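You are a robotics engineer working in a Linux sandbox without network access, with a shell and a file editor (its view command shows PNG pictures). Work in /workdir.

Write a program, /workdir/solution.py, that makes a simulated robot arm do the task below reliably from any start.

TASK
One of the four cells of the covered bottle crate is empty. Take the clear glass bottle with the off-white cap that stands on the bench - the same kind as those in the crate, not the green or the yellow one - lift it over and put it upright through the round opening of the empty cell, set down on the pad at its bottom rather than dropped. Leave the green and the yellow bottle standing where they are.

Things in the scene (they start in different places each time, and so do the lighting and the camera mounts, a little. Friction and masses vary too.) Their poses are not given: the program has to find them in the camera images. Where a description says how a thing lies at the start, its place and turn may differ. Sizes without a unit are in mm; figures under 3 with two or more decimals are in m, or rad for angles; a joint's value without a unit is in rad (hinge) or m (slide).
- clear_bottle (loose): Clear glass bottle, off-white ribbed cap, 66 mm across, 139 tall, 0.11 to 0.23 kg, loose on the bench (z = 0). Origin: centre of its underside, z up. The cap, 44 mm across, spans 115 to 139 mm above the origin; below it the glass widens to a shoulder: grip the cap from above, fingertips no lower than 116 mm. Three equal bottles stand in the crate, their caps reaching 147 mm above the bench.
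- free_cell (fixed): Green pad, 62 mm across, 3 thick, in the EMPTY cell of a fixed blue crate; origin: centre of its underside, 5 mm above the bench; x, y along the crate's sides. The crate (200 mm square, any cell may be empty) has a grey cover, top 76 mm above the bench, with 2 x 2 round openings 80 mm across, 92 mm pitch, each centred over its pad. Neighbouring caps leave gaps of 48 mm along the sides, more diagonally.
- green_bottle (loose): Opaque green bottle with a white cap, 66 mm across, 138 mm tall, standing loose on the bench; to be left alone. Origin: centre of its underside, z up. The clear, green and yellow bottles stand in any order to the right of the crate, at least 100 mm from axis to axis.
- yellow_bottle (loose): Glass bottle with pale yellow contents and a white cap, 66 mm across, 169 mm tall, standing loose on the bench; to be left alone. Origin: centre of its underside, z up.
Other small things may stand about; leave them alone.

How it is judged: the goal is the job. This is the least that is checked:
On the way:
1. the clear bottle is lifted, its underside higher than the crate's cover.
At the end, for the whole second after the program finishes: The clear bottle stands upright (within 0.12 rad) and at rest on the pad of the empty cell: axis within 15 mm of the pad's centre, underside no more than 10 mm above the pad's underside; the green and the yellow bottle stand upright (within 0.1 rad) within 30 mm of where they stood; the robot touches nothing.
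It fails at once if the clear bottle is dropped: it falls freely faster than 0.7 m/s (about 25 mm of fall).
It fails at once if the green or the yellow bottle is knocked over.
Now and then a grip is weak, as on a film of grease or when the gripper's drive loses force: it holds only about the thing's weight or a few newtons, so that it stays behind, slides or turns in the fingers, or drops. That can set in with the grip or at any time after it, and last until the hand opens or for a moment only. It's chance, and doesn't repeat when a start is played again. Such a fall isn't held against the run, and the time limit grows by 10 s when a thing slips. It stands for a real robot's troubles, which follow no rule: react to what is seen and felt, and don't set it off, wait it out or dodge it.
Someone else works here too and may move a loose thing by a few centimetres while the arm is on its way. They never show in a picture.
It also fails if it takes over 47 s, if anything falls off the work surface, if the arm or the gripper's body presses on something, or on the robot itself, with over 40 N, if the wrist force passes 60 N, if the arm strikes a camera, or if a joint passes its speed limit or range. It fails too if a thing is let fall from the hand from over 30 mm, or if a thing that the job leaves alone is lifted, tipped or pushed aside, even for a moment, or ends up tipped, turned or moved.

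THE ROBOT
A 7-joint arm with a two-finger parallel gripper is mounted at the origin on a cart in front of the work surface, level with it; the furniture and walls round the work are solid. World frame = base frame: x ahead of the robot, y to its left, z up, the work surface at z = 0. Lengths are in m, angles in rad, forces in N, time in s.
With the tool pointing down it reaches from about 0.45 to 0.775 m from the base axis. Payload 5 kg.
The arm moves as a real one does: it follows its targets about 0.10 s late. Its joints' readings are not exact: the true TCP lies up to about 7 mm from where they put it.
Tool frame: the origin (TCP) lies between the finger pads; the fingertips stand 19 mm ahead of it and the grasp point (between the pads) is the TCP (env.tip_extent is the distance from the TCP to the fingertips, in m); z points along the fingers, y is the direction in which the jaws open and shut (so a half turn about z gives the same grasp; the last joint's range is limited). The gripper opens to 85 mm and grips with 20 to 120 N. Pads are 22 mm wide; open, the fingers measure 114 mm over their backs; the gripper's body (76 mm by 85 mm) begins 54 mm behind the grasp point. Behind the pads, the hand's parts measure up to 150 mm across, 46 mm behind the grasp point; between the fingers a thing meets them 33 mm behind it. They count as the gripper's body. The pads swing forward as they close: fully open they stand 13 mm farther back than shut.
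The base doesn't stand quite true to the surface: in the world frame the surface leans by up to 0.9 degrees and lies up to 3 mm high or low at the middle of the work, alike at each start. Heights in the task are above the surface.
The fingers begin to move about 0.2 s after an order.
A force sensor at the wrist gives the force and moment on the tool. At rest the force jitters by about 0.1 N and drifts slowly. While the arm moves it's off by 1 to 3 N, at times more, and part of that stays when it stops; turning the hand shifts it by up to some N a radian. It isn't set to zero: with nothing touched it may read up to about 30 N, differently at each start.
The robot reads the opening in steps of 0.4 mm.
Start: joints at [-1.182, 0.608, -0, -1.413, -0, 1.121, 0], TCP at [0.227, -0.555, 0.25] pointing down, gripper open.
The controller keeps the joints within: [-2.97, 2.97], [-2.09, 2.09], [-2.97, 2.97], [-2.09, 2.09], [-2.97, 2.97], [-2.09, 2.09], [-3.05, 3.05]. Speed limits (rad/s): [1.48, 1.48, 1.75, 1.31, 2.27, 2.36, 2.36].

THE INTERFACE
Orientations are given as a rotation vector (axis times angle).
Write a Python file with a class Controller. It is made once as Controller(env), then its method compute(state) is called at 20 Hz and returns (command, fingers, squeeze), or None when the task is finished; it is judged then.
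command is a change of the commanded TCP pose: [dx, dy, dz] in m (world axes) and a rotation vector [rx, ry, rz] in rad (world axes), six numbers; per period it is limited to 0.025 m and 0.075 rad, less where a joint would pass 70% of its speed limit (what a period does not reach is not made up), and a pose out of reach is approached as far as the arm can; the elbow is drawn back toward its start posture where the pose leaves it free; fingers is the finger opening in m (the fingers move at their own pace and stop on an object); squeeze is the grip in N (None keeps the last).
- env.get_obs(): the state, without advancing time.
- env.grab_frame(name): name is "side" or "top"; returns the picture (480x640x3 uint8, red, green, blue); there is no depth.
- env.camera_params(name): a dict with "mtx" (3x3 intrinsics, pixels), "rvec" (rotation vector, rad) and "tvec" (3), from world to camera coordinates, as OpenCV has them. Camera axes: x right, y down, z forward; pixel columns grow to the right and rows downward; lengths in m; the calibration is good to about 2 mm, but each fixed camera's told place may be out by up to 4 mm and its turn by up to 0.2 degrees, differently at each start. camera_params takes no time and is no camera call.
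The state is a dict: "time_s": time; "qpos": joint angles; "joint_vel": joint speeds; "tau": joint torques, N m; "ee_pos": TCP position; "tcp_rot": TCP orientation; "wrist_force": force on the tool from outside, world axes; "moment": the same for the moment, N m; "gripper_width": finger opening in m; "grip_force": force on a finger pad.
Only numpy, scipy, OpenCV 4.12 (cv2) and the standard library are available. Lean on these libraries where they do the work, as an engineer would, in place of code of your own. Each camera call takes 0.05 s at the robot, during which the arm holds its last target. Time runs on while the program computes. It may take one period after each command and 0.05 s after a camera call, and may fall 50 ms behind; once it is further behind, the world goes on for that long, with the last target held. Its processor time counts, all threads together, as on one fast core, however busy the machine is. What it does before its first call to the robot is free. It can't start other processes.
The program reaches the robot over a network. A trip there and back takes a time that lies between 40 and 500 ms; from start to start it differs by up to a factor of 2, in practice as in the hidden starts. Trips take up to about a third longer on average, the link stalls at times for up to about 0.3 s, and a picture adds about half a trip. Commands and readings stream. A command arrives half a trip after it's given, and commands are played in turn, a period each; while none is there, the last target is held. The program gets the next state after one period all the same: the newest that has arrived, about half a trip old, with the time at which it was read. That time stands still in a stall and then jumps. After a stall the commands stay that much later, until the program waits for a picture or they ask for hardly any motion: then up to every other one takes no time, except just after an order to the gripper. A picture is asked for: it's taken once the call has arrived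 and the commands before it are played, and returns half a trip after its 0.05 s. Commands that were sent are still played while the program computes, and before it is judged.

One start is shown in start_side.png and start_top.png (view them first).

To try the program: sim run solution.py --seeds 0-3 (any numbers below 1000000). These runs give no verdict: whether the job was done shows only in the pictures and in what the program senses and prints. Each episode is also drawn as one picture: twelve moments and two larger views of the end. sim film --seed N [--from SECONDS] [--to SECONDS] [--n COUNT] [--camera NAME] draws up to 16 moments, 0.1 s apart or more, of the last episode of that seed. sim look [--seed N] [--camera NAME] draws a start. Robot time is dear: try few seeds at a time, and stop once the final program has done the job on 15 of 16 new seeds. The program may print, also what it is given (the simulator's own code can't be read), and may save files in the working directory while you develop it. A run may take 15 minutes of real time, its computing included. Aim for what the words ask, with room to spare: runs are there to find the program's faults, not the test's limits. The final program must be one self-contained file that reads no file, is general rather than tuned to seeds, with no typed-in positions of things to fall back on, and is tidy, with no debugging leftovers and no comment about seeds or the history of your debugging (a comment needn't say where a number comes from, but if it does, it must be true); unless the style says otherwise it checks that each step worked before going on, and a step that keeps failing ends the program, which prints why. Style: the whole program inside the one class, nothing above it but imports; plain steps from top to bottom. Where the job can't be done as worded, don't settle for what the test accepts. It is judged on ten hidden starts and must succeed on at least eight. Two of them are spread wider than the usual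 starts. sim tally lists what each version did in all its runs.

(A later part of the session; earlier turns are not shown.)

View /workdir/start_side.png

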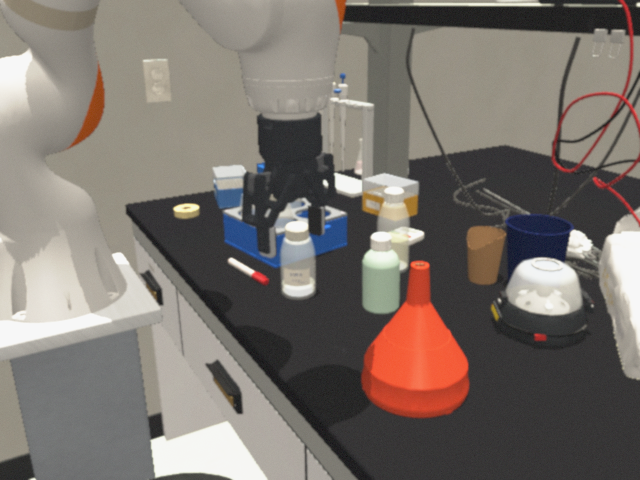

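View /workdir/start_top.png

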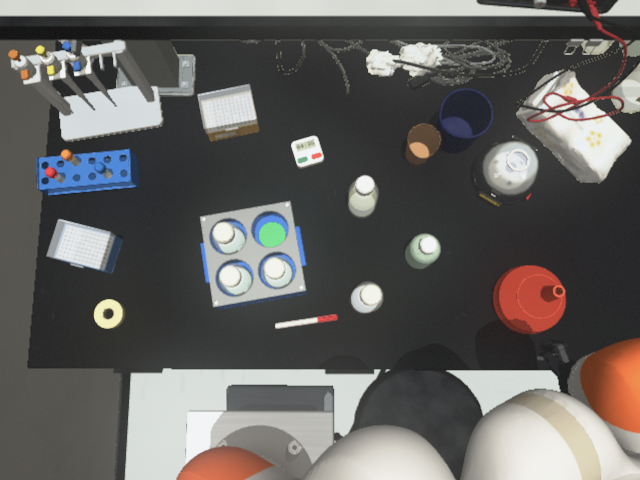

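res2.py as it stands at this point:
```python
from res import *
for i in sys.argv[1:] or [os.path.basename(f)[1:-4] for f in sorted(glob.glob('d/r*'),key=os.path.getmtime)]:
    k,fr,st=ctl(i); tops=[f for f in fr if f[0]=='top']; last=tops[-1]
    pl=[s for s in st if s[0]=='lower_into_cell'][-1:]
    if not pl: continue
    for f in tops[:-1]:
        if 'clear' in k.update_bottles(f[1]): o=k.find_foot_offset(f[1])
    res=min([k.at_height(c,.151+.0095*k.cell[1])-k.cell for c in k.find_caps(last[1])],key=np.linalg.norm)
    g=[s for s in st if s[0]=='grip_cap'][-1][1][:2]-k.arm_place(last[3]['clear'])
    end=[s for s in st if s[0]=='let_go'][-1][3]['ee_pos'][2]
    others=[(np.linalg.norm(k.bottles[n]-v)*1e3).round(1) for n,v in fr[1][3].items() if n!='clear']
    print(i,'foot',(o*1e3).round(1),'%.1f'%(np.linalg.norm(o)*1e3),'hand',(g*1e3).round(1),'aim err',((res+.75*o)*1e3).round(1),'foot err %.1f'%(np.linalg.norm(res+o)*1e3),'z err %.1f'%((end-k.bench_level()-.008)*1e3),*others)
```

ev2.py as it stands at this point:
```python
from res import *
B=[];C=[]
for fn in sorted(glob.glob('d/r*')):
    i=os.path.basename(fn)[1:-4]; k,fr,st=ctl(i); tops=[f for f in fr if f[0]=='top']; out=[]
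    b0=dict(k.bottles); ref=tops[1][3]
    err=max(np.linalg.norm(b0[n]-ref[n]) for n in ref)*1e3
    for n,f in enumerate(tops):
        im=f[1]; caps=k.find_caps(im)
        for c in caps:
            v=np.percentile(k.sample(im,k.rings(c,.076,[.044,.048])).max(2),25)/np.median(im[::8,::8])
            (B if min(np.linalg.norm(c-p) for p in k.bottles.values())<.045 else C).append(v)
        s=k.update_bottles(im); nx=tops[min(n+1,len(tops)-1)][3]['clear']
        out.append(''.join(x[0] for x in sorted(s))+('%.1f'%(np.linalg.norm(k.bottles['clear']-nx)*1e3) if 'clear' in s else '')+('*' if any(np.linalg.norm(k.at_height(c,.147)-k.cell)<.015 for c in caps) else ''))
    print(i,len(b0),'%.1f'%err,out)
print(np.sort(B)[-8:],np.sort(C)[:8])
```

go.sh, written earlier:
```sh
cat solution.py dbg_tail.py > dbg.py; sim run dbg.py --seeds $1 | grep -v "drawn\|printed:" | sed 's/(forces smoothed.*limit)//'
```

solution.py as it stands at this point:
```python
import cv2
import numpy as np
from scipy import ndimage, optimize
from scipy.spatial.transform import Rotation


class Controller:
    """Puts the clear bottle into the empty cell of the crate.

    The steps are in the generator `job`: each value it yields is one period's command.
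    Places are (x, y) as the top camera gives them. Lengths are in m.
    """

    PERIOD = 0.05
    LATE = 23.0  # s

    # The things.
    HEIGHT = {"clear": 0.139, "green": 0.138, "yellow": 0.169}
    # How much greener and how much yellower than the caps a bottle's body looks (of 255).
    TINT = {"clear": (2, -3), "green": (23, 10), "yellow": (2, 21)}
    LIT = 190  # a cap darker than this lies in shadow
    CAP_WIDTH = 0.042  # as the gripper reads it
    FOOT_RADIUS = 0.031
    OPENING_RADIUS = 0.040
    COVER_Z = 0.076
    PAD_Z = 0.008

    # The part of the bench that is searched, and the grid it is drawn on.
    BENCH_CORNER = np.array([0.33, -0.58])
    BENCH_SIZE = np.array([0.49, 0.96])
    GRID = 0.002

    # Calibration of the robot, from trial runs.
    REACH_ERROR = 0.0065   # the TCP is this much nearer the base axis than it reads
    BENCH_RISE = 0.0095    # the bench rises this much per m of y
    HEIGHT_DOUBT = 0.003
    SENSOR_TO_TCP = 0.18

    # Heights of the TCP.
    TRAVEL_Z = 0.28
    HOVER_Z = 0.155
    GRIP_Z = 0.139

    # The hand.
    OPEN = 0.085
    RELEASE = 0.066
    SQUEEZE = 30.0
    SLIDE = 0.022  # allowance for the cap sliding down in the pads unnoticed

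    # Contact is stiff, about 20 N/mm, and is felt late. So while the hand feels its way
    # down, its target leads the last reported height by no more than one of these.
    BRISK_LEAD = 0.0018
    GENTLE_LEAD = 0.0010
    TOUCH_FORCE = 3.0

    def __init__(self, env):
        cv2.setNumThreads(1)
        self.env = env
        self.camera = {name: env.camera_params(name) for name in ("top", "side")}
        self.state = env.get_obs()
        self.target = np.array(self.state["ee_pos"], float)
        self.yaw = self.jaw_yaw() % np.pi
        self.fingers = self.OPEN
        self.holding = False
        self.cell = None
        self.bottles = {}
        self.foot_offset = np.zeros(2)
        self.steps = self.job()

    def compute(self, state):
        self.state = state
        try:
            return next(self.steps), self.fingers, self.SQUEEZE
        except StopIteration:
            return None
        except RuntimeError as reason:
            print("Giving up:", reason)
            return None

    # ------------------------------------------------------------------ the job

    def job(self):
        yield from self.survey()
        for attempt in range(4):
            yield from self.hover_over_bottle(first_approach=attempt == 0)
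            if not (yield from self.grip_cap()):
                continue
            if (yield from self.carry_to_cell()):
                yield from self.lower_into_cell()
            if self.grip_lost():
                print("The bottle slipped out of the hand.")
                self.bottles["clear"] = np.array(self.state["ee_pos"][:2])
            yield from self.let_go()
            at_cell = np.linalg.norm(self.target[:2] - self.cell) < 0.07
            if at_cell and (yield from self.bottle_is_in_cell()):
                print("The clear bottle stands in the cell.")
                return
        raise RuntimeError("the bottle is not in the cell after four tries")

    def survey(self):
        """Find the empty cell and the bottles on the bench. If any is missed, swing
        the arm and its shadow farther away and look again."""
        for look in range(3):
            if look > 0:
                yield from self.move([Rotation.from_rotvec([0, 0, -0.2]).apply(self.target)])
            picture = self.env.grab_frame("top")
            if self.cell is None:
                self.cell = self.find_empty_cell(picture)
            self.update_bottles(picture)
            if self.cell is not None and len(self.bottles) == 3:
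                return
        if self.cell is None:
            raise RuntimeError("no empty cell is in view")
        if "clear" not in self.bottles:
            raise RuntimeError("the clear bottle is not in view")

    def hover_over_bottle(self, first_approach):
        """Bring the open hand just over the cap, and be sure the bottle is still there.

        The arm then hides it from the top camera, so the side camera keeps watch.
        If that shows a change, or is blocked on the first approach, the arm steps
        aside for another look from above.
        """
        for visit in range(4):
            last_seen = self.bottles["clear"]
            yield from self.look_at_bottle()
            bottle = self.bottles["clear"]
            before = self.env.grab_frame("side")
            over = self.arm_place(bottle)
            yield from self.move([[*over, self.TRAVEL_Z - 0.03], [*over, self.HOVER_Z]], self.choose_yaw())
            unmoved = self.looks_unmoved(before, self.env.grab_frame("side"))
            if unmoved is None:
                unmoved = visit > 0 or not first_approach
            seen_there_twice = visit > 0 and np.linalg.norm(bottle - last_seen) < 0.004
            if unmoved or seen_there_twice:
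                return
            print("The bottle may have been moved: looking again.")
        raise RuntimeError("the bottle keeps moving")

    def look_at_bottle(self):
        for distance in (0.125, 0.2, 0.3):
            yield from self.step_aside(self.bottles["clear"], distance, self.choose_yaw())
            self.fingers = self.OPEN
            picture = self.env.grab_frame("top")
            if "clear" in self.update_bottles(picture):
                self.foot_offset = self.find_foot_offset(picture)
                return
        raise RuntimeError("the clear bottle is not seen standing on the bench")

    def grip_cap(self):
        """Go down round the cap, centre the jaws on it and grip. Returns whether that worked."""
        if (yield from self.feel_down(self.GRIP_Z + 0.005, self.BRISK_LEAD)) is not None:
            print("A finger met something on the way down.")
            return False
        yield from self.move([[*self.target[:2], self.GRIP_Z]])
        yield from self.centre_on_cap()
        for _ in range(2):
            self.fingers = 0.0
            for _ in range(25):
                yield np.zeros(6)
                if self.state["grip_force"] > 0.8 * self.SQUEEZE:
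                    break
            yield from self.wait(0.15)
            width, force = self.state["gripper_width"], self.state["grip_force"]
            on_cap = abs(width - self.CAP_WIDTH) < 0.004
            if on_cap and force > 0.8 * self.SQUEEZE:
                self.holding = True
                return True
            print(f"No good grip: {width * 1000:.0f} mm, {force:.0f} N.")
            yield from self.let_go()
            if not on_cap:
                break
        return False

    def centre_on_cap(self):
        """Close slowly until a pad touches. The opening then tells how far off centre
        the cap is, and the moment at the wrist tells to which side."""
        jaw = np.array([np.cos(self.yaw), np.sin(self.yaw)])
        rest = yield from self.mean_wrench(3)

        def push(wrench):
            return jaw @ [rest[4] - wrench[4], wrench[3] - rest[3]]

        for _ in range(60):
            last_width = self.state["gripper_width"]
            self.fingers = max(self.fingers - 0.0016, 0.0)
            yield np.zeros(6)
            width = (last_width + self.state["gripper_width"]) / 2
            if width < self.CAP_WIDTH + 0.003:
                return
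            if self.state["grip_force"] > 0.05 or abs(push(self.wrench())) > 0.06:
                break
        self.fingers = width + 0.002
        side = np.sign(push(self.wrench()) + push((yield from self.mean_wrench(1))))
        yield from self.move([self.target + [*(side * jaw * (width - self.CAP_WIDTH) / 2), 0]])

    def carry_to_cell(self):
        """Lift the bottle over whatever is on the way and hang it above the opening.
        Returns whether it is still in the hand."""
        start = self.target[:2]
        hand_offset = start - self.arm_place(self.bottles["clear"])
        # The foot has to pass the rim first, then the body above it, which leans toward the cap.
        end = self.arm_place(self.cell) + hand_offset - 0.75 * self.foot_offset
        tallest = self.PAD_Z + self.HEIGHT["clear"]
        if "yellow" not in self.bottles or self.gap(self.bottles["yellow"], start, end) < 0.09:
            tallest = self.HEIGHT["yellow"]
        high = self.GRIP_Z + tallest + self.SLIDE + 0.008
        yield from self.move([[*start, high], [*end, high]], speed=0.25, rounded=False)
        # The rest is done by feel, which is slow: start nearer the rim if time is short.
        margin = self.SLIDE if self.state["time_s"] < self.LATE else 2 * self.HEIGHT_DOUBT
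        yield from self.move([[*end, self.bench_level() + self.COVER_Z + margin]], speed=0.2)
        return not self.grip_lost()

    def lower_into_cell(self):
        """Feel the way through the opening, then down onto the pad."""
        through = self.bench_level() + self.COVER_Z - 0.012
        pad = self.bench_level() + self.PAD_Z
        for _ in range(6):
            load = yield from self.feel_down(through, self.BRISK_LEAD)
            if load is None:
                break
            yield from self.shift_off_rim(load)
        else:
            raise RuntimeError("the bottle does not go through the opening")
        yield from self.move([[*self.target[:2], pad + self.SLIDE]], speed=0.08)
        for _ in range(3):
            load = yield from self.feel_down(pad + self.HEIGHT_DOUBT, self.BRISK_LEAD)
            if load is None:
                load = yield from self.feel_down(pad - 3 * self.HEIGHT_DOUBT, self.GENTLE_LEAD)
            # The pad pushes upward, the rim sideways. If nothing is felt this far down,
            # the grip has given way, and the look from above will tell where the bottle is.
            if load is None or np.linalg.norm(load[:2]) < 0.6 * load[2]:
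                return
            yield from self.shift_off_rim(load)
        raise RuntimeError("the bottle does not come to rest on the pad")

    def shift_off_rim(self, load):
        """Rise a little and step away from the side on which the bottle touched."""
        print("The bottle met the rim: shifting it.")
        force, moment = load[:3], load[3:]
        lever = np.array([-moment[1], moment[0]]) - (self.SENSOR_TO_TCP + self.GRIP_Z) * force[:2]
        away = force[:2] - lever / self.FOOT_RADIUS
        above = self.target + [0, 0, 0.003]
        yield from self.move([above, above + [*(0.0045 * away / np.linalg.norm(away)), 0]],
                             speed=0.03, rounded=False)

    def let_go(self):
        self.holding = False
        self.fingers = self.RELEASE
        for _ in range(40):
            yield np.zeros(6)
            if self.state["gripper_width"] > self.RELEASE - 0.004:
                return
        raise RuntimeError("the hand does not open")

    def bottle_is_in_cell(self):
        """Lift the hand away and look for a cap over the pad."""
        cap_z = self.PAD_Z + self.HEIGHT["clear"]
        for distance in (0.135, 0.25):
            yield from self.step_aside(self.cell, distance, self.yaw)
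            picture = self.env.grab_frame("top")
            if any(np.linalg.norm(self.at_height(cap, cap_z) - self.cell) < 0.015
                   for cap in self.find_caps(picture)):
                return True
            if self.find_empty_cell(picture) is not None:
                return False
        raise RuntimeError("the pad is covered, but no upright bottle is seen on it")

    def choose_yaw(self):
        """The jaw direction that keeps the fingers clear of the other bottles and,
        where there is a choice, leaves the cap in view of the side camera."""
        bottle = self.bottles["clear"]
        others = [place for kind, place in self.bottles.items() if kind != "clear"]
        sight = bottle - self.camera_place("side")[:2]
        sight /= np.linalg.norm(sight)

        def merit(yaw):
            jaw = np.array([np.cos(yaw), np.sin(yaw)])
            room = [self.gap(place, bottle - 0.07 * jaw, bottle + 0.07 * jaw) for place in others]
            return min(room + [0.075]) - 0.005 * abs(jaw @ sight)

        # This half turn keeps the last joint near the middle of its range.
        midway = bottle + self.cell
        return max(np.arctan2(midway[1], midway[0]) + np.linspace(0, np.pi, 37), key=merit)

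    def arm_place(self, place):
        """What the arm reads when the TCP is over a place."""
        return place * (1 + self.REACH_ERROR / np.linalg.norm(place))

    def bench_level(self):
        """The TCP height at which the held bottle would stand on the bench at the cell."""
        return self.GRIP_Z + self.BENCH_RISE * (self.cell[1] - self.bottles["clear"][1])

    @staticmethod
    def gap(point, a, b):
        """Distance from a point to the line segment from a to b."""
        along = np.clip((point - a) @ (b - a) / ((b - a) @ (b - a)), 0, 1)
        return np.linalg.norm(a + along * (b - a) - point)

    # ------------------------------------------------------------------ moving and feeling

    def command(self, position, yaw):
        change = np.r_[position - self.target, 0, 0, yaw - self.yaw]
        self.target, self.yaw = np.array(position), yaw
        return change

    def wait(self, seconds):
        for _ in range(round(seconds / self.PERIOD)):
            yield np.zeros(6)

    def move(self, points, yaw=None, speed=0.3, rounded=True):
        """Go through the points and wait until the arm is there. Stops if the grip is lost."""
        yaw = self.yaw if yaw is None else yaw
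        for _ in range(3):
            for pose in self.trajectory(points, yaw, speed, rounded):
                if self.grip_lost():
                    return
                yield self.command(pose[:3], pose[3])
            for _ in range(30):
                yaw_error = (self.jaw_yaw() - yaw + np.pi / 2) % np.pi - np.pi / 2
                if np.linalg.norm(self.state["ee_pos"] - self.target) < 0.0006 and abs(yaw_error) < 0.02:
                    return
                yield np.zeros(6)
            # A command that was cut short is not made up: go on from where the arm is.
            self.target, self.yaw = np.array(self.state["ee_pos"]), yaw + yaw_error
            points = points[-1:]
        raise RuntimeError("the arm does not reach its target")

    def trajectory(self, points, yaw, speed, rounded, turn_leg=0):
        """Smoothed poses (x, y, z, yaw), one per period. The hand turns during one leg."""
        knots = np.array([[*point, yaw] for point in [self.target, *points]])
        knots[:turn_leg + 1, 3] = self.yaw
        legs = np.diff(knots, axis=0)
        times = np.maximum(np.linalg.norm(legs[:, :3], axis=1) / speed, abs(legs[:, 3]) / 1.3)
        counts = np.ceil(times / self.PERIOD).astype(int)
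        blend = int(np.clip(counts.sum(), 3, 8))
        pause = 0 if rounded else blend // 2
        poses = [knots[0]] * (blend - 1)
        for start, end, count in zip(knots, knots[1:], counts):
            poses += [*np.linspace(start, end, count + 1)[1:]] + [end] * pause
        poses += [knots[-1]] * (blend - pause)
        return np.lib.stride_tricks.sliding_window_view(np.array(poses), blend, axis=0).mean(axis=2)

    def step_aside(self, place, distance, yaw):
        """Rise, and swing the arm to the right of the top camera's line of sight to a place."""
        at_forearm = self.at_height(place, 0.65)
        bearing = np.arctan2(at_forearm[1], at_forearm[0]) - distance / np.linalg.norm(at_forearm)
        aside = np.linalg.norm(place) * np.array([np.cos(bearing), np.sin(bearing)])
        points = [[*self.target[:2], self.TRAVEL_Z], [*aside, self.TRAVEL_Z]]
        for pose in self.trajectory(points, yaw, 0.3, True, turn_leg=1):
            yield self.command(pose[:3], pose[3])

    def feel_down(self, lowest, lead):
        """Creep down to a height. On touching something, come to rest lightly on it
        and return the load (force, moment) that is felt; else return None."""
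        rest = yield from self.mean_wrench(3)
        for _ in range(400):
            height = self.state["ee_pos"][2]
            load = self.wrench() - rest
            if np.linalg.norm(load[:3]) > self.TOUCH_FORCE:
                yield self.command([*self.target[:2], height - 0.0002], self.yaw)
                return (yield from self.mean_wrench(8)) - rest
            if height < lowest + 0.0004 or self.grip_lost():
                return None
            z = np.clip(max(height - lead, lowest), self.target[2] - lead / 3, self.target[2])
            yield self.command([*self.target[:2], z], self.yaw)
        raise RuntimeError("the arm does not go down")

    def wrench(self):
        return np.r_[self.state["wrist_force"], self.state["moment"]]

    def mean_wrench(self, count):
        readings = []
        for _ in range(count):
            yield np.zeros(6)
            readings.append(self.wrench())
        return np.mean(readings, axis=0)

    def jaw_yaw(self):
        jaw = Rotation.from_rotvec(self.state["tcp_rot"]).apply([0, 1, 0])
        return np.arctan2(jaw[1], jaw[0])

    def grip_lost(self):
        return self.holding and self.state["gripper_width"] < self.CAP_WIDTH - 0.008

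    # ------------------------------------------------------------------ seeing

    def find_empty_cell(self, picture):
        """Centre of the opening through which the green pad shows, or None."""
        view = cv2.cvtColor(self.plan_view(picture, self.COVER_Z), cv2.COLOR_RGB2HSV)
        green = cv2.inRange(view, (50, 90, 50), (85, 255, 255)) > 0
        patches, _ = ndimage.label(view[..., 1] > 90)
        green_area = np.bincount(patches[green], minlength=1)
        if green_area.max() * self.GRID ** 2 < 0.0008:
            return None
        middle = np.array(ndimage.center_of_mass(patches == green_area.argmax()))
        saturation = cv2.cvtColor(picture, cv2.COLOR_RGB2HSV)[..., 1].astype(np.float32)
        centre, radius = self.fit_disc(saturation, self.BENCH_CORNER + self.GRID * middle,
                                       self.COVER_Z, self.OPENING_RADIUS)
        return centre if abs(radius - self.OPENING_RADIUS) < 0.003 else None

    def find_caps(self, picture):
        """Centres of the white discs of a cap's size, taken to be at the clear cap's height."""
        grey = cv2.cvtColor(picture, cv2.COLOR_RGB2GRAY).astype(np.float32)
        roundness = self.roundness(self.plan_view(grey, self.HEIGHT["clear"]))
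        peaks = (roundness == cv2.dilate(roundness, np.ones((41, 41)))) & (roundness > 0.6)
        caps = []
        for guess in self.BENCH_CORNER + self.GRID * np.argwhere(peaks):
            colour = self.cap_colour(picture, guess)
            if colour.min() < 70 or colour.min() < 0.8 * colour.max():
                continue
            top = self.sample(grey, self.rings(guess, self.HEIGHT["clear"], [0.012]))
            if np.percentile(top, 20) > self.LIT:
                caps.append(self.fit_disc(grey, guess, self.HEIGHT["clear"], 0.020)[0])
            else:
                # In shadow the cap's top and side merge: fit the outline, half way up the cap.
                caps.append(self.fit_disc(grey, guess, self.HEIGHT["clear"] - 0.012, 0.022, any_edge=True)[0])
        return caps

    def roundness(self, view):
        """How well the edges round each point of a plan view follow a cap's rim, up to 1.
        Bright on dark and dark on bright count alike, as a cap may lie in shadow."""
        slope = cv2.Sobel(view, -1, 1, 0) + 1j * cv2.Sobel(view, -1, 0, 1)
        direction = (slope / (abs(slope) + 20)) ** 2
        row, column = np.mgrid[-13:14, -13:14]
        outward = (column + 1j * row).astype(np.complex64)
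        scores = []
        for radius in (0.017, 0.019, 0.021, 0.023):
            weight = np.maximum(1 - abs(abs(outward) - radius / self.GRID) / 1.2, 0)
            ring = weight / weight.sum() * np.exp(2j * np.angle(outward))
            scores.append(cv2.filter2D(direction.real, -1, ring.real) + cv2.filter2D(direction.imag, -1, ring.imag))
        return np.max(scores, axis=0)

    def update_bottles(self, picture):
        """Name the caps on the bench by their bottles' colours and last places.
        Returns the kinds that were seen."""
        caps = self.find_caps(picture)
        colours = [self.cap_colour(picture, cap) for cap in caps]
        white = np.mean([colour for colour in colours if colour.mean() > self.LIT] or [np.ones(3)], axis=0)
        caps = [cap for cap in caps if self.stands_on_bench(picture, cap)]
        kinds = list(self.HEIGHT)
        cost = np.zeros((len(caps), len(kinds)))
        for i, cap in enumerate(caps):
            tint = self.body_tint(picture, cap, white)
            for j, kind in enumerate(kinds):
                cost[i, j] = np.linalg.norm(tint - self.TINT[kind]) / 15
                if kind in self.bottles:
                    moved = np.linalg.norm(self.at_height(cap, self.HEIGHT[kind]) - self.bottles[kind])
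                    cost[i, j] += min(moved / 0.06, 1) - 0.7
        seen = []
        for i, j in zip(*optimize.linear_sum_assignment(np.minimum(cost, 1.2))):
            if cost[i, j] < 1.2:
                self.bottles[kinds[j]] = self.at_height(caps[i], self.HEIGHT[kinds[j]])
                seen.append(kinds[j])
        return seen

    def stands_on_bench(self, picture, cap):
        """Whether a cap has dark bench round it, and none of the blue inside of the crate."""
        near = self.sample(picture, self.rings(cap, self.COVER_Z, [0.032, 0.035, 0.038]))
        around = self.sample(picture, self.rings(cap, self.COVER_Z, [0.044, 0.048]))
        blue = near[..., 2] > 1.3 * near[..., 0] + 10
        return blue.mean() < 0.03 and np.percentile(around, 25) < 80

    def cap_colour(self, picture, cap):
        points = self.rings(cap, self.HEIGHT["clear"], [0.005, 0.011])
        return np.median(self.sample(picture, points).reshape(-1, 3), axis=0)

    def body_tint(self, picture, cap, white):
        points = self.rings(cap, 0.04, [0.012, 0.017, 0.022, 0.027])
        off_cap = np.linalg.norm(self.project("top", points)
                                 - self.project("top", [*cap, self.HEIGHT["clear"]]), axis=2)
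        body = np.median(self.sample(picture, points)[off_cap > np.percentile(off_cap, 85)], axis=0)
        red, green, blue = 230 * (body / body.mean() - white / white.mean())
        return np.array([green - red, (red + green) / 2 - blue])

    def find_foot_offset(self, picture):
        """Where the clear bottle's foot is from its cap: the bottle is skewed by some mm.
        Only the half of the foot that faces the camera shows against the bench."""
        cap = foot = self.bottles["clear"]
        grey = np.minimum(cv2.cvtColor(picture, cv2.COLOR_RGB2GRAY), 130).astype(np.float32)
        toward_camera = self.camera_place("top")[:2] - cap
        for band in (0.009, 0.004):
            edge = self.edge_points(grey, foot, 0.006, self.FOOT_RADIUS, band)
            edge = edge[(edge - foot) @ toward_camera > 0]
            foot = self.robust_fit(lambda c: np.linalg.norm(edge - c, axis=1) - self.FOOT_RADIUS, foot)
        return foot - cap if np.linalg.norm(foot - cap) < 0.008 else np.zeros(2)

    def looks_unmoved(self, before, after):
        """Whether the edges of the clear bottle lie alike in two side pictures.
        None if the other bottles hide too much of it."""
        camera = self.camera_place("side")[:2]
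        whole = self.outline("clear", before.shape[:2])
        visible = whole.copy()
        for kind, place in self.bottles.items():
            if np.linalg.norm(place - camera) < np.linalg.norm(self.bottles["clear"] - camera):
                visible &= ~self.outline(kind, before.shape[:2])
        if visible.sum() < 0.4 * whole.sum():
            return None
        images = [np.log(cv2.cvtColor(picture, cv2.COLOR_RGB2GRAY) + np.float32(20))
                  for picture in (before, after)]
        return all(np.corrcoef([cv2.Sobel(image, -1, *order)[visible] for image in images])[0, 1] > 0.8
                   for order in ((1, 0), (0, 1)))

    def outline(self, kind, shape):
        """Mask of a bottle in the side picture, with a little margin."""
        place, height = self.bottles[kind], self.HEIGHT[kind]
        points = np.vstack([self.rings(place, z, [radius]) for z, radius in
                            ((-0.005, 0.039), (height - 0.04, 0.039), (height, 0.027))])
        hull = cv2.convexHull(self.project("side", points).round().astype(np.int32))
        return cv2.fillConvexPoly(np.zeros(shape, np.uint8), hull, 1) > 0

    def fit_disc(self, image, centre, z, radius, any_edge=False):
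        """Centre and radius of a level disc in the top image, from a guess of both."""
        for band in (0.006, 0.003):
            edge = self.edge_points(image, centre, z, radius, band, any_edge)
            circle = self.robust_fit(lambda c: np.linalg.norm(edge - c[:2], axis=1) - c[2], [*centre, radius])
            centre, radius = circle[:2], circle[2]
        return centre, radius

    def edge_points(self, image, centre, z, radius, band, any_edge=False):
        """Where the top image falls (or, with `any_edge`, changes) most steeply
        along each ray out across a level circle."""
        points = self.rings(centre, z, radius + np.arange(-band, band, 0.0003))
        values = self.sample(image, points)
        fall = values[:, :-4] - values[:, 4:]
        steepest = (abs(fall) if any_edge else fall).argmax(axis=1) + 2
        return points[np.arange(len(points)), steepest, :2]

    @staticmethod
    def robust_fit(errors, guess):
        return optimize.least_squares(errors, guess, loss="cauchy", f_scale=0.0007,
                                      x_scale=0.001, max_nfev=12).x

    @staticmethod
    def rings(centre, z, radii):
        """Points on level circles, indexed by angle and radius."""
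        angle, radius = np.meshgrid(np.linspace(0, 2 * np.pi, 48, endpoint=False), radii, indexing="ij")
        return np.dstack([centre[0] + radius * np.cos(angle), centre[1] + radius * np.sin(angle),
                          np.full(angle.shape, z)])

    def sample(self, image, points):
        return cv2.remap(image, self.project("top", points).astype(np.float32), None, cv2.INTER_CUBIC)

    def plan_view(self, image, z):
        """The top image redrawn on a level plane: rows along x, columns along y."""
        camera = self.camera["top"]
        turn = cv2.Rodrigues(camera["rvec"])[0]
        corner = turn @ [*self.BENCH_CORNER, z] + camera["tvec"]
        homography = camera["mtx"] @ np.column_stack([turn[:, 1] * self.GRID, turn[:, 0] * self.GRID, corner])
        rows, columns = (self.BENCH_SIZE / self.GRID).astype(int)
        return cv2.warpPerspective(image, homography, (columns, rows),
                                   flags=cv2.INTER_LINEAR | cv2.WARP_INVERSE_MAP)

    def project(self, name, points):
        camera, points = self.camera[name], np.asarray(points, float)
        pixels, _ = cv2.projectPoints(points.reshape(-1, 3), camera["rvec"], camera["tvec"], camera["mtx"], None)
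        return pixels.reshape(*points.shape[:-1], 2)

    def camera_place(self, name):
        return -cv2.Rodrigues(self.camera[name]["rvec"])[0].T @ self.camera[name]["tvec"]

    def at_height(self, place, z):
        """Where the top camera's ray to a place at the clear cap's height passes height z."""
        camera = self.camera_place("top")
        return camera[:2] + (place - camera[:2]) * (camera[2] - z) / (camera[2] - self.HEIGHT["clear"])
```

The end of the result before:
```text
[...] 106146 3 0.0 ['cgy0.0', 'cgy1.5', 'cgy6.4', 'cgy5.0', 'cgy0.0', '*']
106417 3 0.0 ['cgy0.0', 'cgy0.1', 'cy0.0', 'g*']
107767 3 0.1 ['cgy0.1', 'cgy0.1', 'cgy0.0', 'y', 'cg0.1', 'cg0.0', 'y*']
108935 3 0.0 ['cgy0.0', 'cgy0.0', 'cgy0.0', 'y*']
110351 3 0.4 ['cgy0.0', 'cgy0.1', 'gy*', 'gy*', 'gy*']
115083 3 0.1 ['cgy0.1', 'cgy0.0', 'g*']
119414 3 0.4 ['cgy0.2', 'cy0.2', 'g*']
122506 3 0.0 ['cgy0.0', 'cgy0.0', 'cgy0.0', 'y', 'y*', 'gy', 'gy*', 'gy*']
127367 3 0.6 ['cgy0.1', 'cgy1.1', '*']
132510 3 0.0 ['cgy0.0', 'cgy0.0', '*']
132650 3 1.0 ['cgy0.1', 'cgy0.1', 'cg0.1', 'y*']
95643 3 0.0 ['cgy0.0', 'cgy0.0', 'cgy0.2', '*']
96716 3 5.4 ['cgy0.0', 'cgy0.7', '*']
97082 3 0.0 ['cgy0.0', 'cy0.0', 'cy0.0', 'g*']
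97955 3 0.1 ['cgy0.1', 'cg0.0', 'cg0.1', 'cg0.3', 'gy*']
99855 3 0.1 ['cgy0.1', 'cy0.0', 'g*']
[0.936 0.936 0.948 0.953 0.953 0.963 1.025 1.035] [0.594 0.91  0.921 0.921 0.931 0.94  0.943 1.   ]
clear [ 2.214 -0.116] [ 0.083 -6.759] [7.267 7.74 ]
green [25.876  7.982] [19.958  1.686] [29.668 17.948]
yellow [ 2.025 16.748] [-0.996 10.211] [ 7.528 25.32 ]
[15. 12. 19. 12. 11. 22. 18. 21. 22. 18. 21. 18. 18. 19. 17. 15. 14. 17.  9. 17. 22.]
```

```bash
cd /workdir; sed -i 's/"clear": (2, -3), "green": (23, 10), "yellow": (2, 21)/"clear": (2, 0), "green": (26, 8), "yellow": (2, 17)/' solution.py; mv d/r* old/; sh go.sh 100-107 | grep -v "centre_on\|^     "; python3 res2.py
```

```text
seed 100: ran (30.97 s, 0.4 s of it while the program computed)
  peaks : {'wrist_N': 21.4, 'joint_speed': 0.4}
    id 142201
    4.9 hover_over_bottle [ 544.3 -124.3  155.3] w85.1 None
    10.4 grip_cap [ 540.2 -121.7  139.2] w42.3 1.0
    14.4 carry_to_cell [517.7 193.2 240.1] w42.3 1.0
    26.7 feel_down [517.8 193.3 150.2] w42.3 [-2.79060e+00 -8.42500e-01  1.40158e+01 -1.33900e-01  6.51600e-01
    29.1 bottle_is_in_cell [541.8 -77.4 280. ] w65.9 1.0
    The clear bottle stands in the cell.
seed 101: ran (32.62 s, 0.33 s of it while the program computed)
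  peaks : {'wrist_N': 14.05, 'joint_speed': 0.38}
    id 133432
    4.7 hover_over_bottle [ 584.  -230.1  155.5] w85.1 None
    10.6 grip_cap [ 580.8 -228.   139.2] w42.3 1.0
    14.8 carry_to_cell [578.2  80.1 240.3] w42.3 1.0
    28.4 feel_down [578.4  80.1 149.9] w42.3 [-2.2076e+00  3.7860e-01  9.8527e+00  1.0180e-01  5.1910e-01 -7.7000e-03]
    30.9 bottle_is_in_cell [ 557.7 -156.3  280. ] w65.9 1.0
    The clear bottle stands in the cell.
seed 102: ran (35.26 s, 0.47 s of it while the program computed)
  peaks : {'wrist_N': 19.64, 'joint_speed': 0.44}; upsets: ['clear_bottle was moved 26 mm at 3.8 s']
    id 78948
    The bottle may have been moved: looking again.
    8.0 hover_over_bottle [ 374.8 -302.8  155.4] w85.1 None
    13.4 grip_cap [ 368.4 -299.9  139.2] w41.9 1.0
    18.1 carry_to_cell [562.7 143.8 241.6] w41.9 1.0
    31.3 feel_down [562.9 143.9 152.7] w41.9 [-2.92170e+00  3.92900e-01  1.36565e+01  5.74000e-02  7.22000e-01
    33.6 bottle_is_in_cell [ 560.5 -127.   280. ] w65.9 1.0
    The clear bottle stands in the cell.
seed 103: ran (38.35 s, 0.46 s of it while the program computed)
  peaks : {'wrist_N': 15.69, 'joint_speed': 0.42}; upsets: ['clear_bottle was moved 18 mm at 4.1 s']
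    id 119346
    The bottle may have been moved: looking again.
    9.1 hover_over_bottle [ 594.1 -369.2  155.6] w85.1 None
    15.0 grip_cap [ 597.6 -372.   139.2] w42.3 1.0
    19.7 carry_to_cell [594.4  68.  241.3] w41.9 1.0
    34.2 feel_down [594.6  68.  150.6] w42.3 [-0.9218 -1.3226 11.2906 -0.2156  0.4467  0.0346]
    36.6 bottle_is_in_cell [ 560.  -166.6  280. ] w65.9 1.0
    The clear bottle stands in the cell.
seed 104: ran (32.35 s, 0.57 s of it while the program computed)
  peaks : {'wrist_N': 20.06, 'joint_speed': 0.33}
    id 98911
    The bottle may have been moved: looking again.
    7.2 hover_over_bottle [ 496.3 -329.4  155.5] w85.1 None
    12.5 grip_cap [ 497.3 -328.2  139.2] w41.9 1.0
    16.7 carry_to_cell [544.5  31.8 240.8] w41.9 1.0
    28.3 feel_down [544.7  31.8 150.4] w41.9 [-2.02310e+00 -7.79500e-01  1.29839e+01 -1.69900e-01  4.59900e-01
    30.6 bottle_is_in_cell [ 490.9 -210.2  280. ] w65.9 1.0
    The clear bottle stands in the cell.
seed 105: ran (35.33 s, 0.5 s of it while the program computed)
  peaks : {'wrist_N': 17.69, 'joint_speed': 0.4}; upsets: ['clear_bottle was moved 29 mm at 4.5 s']
    id 77941
    The bottle may have been moved: looking again.
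    9.1 hover_over_bottle [521.5 -88.3 155.3] w85.1 None
    15.8 grip_cap [518.  -86.4 139.2] w41.6 1.0
    19.1 carry_to_cell [526.3  45.3 238.6] w41.2 1.0
    31.3 feel_down [526.5  45.5 150.6] w41.2 [-2.2036  1.774  13.6142  0.31    0.6144 -0.0361]
    33.5 bottle_is_in_cell [ 497.3 -163.3  280. ] w65.9 1.0
    The clear bottle stands in the cell.
seed 106: ran (30.77 s, 0.25 s of it while the program computed)
  peaks : {'wrist_N': 24.39, 'joint_speed': 0.34}
    id 146735
    4.1 hover_over_bottle [ 506.5 -288.5  155.5] w85.1 None
    9.1 grip_cap [ 506.6 -288.6  139.2] w42.3 1.0
    13.5 carry_to_cell [505.9  94.6 241. ] w41.9 1.0
    26.6 feel_down [506.   94.6 150.4] w41.9 [-3.6076 -1.1747 16.2221 -0.201   0.8797  0.0177]
    29.0 bottle_is_in_cell [ 476.7 -149.3  280. ] w65.9 1.0
    The clear bottle stands in the cell.
seed 107: ran (31.69 s, 0.58 s of it while the program computed)
  peaks : {'wrist_N': 22.81, 'joint_speed': 0.44}
    id 99853
    4.2 hover_over_bottle [ 394.9 -294.7  155.4] w85.1 None
    10.2 grip_cap [ 389.3 -295.1  139.2] w42.3 1.0
    14.5 carry_to_cell [459.9 106.4 241.2] w42.3 1.0
    27.5 feel_down [460.  106.4 151.2] w42.3 [-2.2595 -2.2938 15.5095 -0.4384  0.6513  0.0162]
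    29.9 bottle_is_in_cell [ 440.4 -139.1  280. ] w65.9 1.0
    The clear bottle stands in the cell.
8 run
133432 foot [ 3.9 -1.1] 4.0 hand [-3.4  2.2] aim err [-3.2  0.9] foot err 2.3 z err -0.1 0.8 0.0
78948 foot [-2.7 -2.3] 3.6 hand [-6.6  3. ] aim err [-1.5  2.3] foot err 2.7 z err 1.3 0.1 0.1
142201 foot [3.7 3.4] 5.1 hand [-4.3  2.6] aim err [-3.4 -0.8] foot err 2.4 z err 0.1 0.8 0.0
119346 foot [-0.8  2.7] 2.8 hand [ 3.2 -2.6] aim err [ 0.3 -1.8] foot err 1.2 z err -0.8 0.3 0.2
98911 foot [-1.3 -3.1] 3.3 hand [0.8 1.4] aim err [-1.3 -0.3] foot err 1.9 z err -0.2 0.0 0.2
146735 foot [-1.6 -2.4] 2.9 hand [-0. -0.] aim err [-2.1  0.4] foot err 2.5 z err -0.4 0.2 1.0
99853 foot [-4.   0.8] 4.1 hand [-5.7 -0.3] aim err [-4.2 -0.9] foot err 5.2 z err 0.3 0.4 0.1
77941 foot [4.6 3.2] 5.6 hand [-3.6  1.9] aim err [-1.9  0.6] foot err 1.6 z err 2.2 0.0 0.1
```

```bash
cd /workdir; sed -i 's/np.array(\[0.33, -0.58\])/np.array([0.28, -0.62])/; s/np.array(\[0.49, 0.96\])/np.array([0.55, 1.02])/' solution.py; mv old/r* d/; python3 ev2.py | awk '{print $2,$3}' | tr '\n' ';'; echo; awk 'length>115' solution.py; sim run solution.py --seeds 200-207 | grep -v "printed:" | sed 's/(forces smoothed.*limit)//'
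```

```text
3 0.6;3 0.0;3 0.4;3 0.1;3 0.5;3 0.0;3 0.0;3 0.1;3 0.0;3 0.4;3 0.1;3 0.0;3 0.4;3 0.0;3 0.6;3 0.0;3 1.0;3 0.0;3 0.0;3 0.0;3 0.0;3 0.0;3 0.0;3 5.4;3 0.0;3 0.1;3 0.0;3 0.0;3 0.1;0.936 0.948;
            scores.append(cv2.filter2D(direction.real, -1, ring.real) + cv2.filter2D(direction.imag, -1, ring.imag))
seed 200: ran (33.37 s, 0.62 s of it while the program computed)
  peaks : {'wrist_N': 20.17, 'joint_speed': 0.41}
    The clear bottle stands in the cell.
seed 201: ran (32.82 s, 0.38 s of it while the program computed)
  peaks : {'wrist_N': 17.35, 'joint_speed': 0.35}
    The clear bottle stands in the cell.
seed 202: ran (31.06 s, 0.71 s of it while the program computed)
  peaks : {'wrist_N': 21.42, 'joint_speed': 0.59}
    The clear bottle stands in the cell.
seed 203: ran (33.62 s, 0.83 s of it while the program computed)
  peaks : {'wrist_N': 15.44, 'joint_speed': 0.33}; upsets: ['clear_bottle was moved 23 mm at 4.3 s']
    The bottle may have been moved: looking again.
    The clear bottle stands in the cell.
seed 204: ran (28.75 s, 0.39 s of it while the program computed)
  peaks : {'wrist_N': 15.43, 'joint_speed': 0.39}
    The clear bottle stands in the cell.
seed 205: ran (36.77 s, 0.53 s of it while the program computed)
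  peaks : {'wrist_N': 23.17, 'joint_speed': 0.39}; upsets: ['clear_bottle was moved 21 mm at 5.8 s']
    The bottle may have been moved: looking again.
    The clear bottle stands in the cell.
seed 206: ran (34.72 s, 0.47 s of it while the program computed)
  peaks : {'wrist_N': 27.71, 'joint_speed': 0.41}; upsets: ['clear_bottle was moved 22 mm at 4.2 s']
    The bottle may have been moved: looking again.
    The clear bottle stands in the cell.
seed 207: ran (33.64 s, 0.4 s of it while the program computed)
  peaks : {'wrist_N': 24.65, 'joint_speed': 0.42}; upsets: ['clear_bottle was moved 16 mm at 3.7 s']
    The bottle may have been moved: looking again.
    The clear bottle stands in the cell.
seed 200 drawn, picture: /workdir/pics/film_57_200.png
seed 201 drawn, picture: /workdir/pics/film_57_201.png
seed 202 drawn, picture: /workdir/pics/film_57_202.png
seed 203 drawn, picture: /workdir/pics/film_57_203.png
seed 204 drawn, picture: /workdir/pics/film_57_204.png
seed 205 drawn, picture: /workdir/pics/film_57_205.png
seed 206 drawn, picture: /workdir/pics/film_57_206.png
seed 207 drawn, picture: /workdir/pics/film_57_207.png
8 run
```

```bash
cd /workdir; sim run solution.py --seeds 208-215 | grep -v "printed:" | sed 's/(forces smoothed.*limit)//'; python3 - <<'E'
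import cv2,glob,numpy as np
for nm,rg in (('m',range(200,208)),('m2',range(208,216))):
    I=[cv2.imread(glob.glob(f'pics/film_*_{s}.png')[0]) for s in rg]
    I=[np.hstack([i[-450:,:600][100:340,130:520],i[-450:,600:][110:350,150:500]]) for i in I]
    cv2.imwrite(nm+'.png',np.vstack([np.hstack(I[i:i+2]) for i in range(0,8,2)]))
cv2.imwrite('m.png',np.vstack([cv2.imread('m.png'),cv2.imread('m2.png')]))
E
```

View /workdir/m.png

```text
seed 208: ran (31.52 s, 0.45 s of it while the program computed)
  peaks : {'wrist_N': 18.96, 'joint_speed': 0.43}
    The clear bottle stands in the cell.
seed 209: ran (29.95 s, 0.33 s of it while the program computed)
  peaks : {'wrist_N': 31.87, 'joint_speed': 0.44}
    The clear bottle stands in the cell.
seed 210: ran (35.28 s, 0.62 s of it while the program computed)
  peaks : {'wrist_N': 17.44, 'joint_speed': 0.41}; upsets: ['clear_bottle was moved 23 mm at 4.6 s']
    The bottle may have been moved: looking again.
    The clear bottle stands in the cell.
seed 211: ran (42.53 s, 0.45 s of it while the program computed)
  peaks : {'wrist_N': 17.96, 'joint_speed': 0.56}; upsets: ['clear_bottle was moved 22 mm at 6.7 s']
    The bottle may have been moved: looking again.
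    The clear bottle stands in the cell.
seed 212: ran (32.19 s, 0.48 s of it while the program computed)
  peaks : {'wrist_N': 22.7, 'joint_speed': 0.42}
    The clear bottle stands in the cell.
seed 213: ran (29.77 s, 0.39 s of it while the program computed)
  peaks : {'wrist_N': 21.95, 'joint_speed': 0.44}
    The clear bottle stands in the cell.
seed 214: ran (36.12 s, 0.5 s of it while the program computed)
  peaks : {'wrist_N': 26.89, 'joint_speed': 0.38}; upsets: ['clear_bottle was moved 24 mm at 4.1 s']
    The bottle may have been moved: looking again.
    The clear bottle stands in the cell.
seed 215: ran (38.23 s, 0.61 s of it while the program computed)
  peaks : {'wrist_N': 21.74, 'joint_speed': 0.4}; upsets: ['clear_bottle was moved 25 mm at 4.3 s']
    The bottle may have been moved: looking again.
    The clear bottle stands in the cell.
seed 208 drawn, picture: /workdir/pics/film_65_208.png
seed 209 drawn, picture: /workdir/pics/film_65_209.png
seed 210 drawn, picture: /workdir/pics/film_65_210.png
seed 211 drawn, picture: /workdir/pics/film_65_211.png
seed 212 drawn, picture: /workdir/pics/film_65_212.png
seed 213 drawn, picture: /workdir/pics/film_65_213.png
seed 214 drawn, picture: /workdir/pics/film_65_214.png
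seed 215 drawn, picture: /workdir/pics/film_65_215.png
8 run
```

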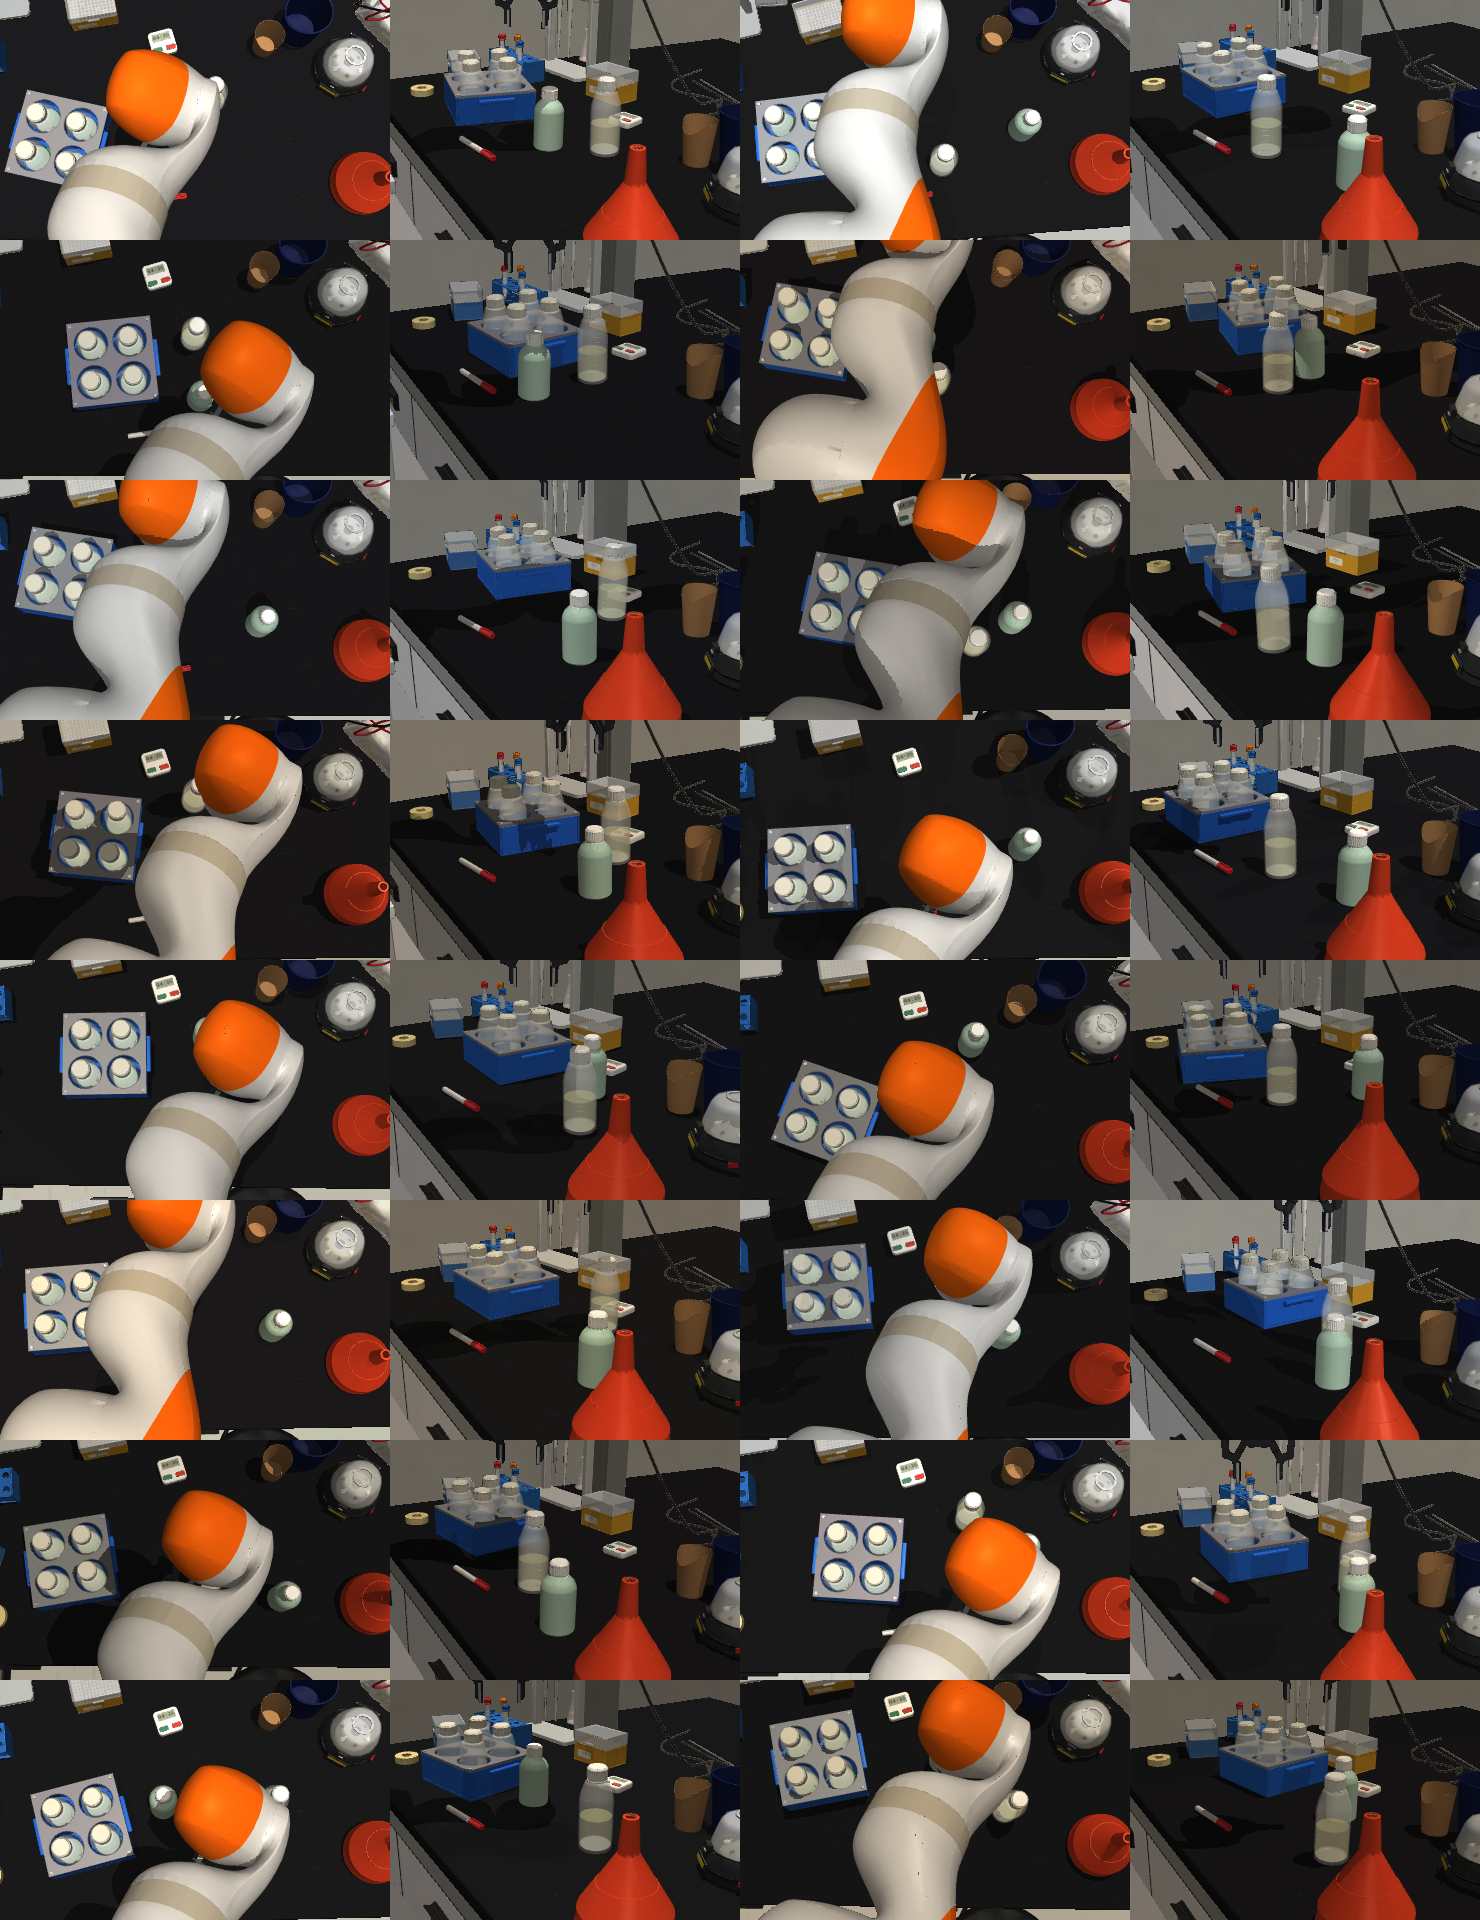

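```bash
cd /workdir; sim film --seed 211 --from 0 --to 13 --n 12 --camera top; sim tally | tail -12; sed -n 1,135p solution.py
```

```text
picture: /workdir/pics/part_1_211.png
version 1, probe.py: 2 runs, on seeds 0-1; peak wrist force 0 N, highest fall 0 mm, largest shift of a thing to be left alone 0 mm
version 2, probe.py: 12 runs, on seeds 2-13; peak wrist force 0 N, highest fall 0 mm, largest shift of a thing to be left alone 1 mm
version 3, exp.py: 3 runs, on seeds 0-2; peak wrist force 63 N, highest fall 0 mm, largest shift of a thing to be left alone 0 mm
version 4, dbg.py: 4 runs, on seeds 0-3; peak wrist force 26 N, highest fall 0 mm, largest shift of a thing to be left alone 1 mm
version 5, dbg.py: 8 runs, on seeds 4-11; peak wrist force 63 N, highest fall 0 mm, largest shift of a thing to be left alone 1 mm
version 6, dbg.py: 8 runs, on seeds 4-5,11-16; peak wrist force 27 N, highest fall 0 mm, largest shift of a thing to be left alone 1 mm
version 7, inj.py: 4 runs, on seeds 17-20; peak wrist force 31 N, highest fall 0 mm, largest shift of a thing to be left alone 1 mm
version 8, dbg.py: 8 runs, on seeds 100-107; peak wrist force 24 N, highest fall 0 mm, largest shift of a thing to be left alone 1 mm
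version 9, solution.py as it stands: 16 runs, on seeds 200-215; peak wrist force 32 N, highest fall 0 mm, largest shift of a thing to be left alone 1 mm
import cv2
import numpy as np
from scipy import ndimage, optimize
from scipy.spatial.transform import Rotation


class Controller:
    """Puts the clear bottle into the empty cell of the crate.

    The steps are in the generator `job`: each value it yields is one period's command.
    Places are (x, y) as the top camera gives them. Lengths are in m.
    """

    PERIOD = 0.05
    LATE = 23.0  # s

    # The things.
    HEIGHT = {"clear": 0.139, "green": 0.138, "yellow": 0.169}
    # How much greener and how much yellower than the caps a bottle's body looks (of 255).
    TINT = {"clear": (2, 0), "green": (26, 8), "yellow": (2, 17)}
    LIT = 190  # a cap darker than this lies in shadow
    CAP_WIDTH = 0.042  # as the gripper reads it
    FOOT_RADIUS = 0.031
    OPENING_RADIUS = 0.040
    COVER_Z = 0.076
    PAD_Z = 0.008

    # The part of the bench that is searched, and the grid it is drawn on.
    BENCH_CORNER = np.array([0.28, -0.62])
    BENCH_SIZE = np.array([0.55, 1.02])
    GRID = 0.002

    # Calibration of the robot, from trial runs.
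    REACH_ERROR = 0.0065   # the TCP is this much nearer the base axis than it reads
    BENCH_RISE = 0.0095    # the bench rises this much per m of y
    HEIGHT_DOUBT = 0.003
    SENSOR_TO_TCP = 0.18

    # Heights of the TCP.
    TRAVEL_Z = 0.28
    HOVER_Z = 0.155
    GRIP_Z = 0.139

    # The hand.
    OPEN = 0.085
    RELEASE = 0.066
    SQUEEZE = 30.0
    SLIDE = 0.022  # allowance for the cap sliding down in the pads unnoticed

    # Contact is stiff, about 20 N/mm, and is felt late. So while the hand feels its way
    # down, its target leads the last reported height by no more than one of these.
    BRISK_LEAD = 0.0018
    GENTLE_LEAD = 0.0010
    TOUCH_FORCE = 3.0

    def __init__(self, env):
        cv2.setNumThreads(1)
        self.env = env
        self.camera = {name: env.camera_params(name) for name in ("top", "side")}
        self.state = env.get_obs()
        self.target = np.array(self.state["ee_pos"], float)
        self.yaw = self.jaw_yaw() % np.pi
        self.fingers = self.OPEN
        self.holding = False
        self.cell = None
        self.bottles = {}
        self.foot_offset = np.zeros(2)
        self.steps = self.job()

    def compute(self, state):
        self.state = state
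        try:
            return next(self.steps), self.fingers, self.SQUEEZE
        except StopIteration:
            return None
        except RuntimeError as reason:
            print("Giving up:", reason)
            return None

    # ------------------------------------------------------------------ the job

    def job(self):
        yield from self.survey()
        for attempt in range(4):
            yield from self.hover_over_bottle(first_approach=attempt == 0)
            if not (yield from self.grip_cap()):
                continue
            if (yield from self.carry_to_cell()):
                yield from self.lower_into_cell()
            if self.grip_lost():
                print("The bottle slipped out of the hand.")
                self.bottles["clear"] = np.array(self.state["ee_pos"][:2])
            yield from self.let_go()
            at_cell = np.linalg.norm(self.target[:2] - self.cell) < 0.07
            if at_cell and (yield from self.bottle_is_in_cell()):
                print("The clear bottle stands in the cell.")
                return
        raise RuntimeError("the bottle is not in the cell after four tries")

    def survey(self):
        """Find the empty cell and the bottles on the bench. If any is missed, swing
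        the arm and its shadow farther away and look again."""
        for look in range(3):
            if look > 0:
                yield from self.move([Rotation.from_rotvec([0, 0, -0.2]).apply(self.target)])
            picture = self.env.grab_frame("top")
            if self.cell is None:
                self.cell = self.find_empty_cell(picture)
            self.update_bottles(picture)
            if self.cell is not None and len(self.bottles) == 3:
                return
        if self.cell is None:
            raise RuntimeError("no empty cell is in view")
        if "clear" not in self.bottles:
            raise RuntimeError("the clear bottle is not in view")

    def hover_over_bottle(self, first_approach):
        """Bring the open hand just over the cap, and be sure the bottle is still there.

        The arm then hides it from the top camera, so the side camera keeps watch.
        If that shows a change, or is blocked on the first approach, the arm steps
        aside for another look from above.
        """
        for visit in range(4):
            last_seen = self.bottles["clear"]
            yield from self.look_at_bottle()
            bottle = self.bottles["clear"]
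            before = self.env.grab_frame("side")
            over = self.arm_place(bottle)
            yield from self.move([[*over, self.TRAVEL_Z - 0.03], [*over, self.HOVER_Z]], self.choose_yaw())
            unmoved = self.looks_unmoved(before, self.env.grab_frame("side"))
            if unmoved is None:
                unmoved = visit > 0 or not first_approach
            seen_there_twice = visit > 0 and np.linalg.norm(bottle - last_seen) < 0.004
            if unmoved or seen_there_twice:
```

View /workdir/pics/part_1_211.png

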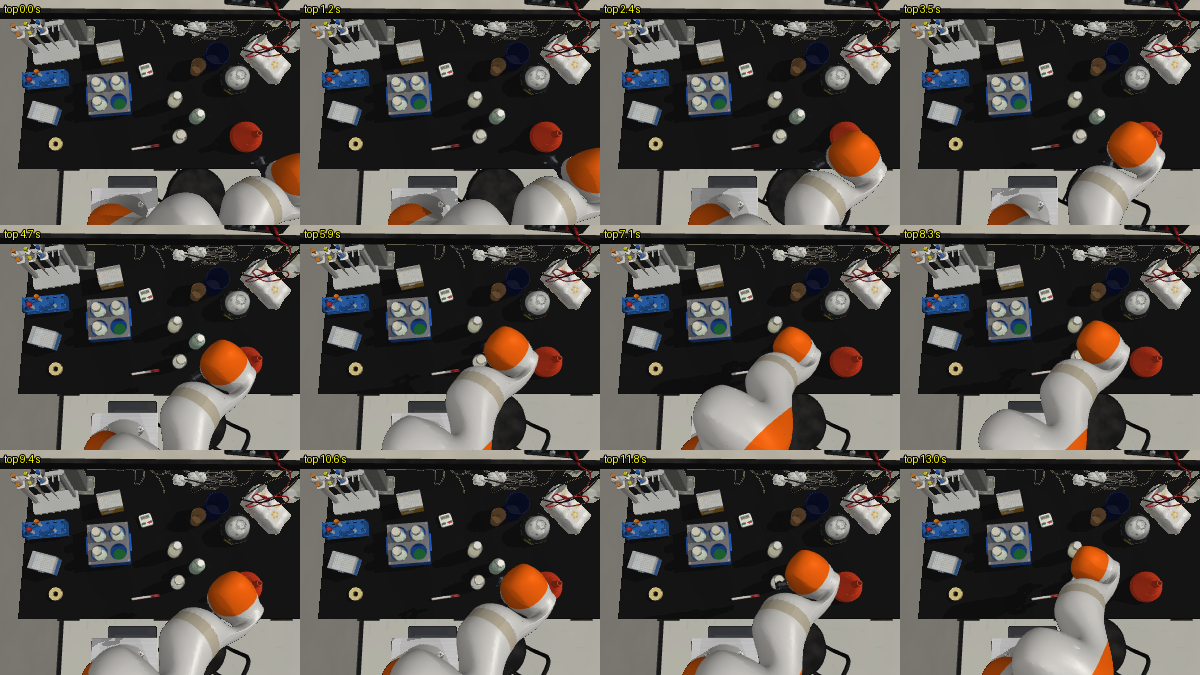

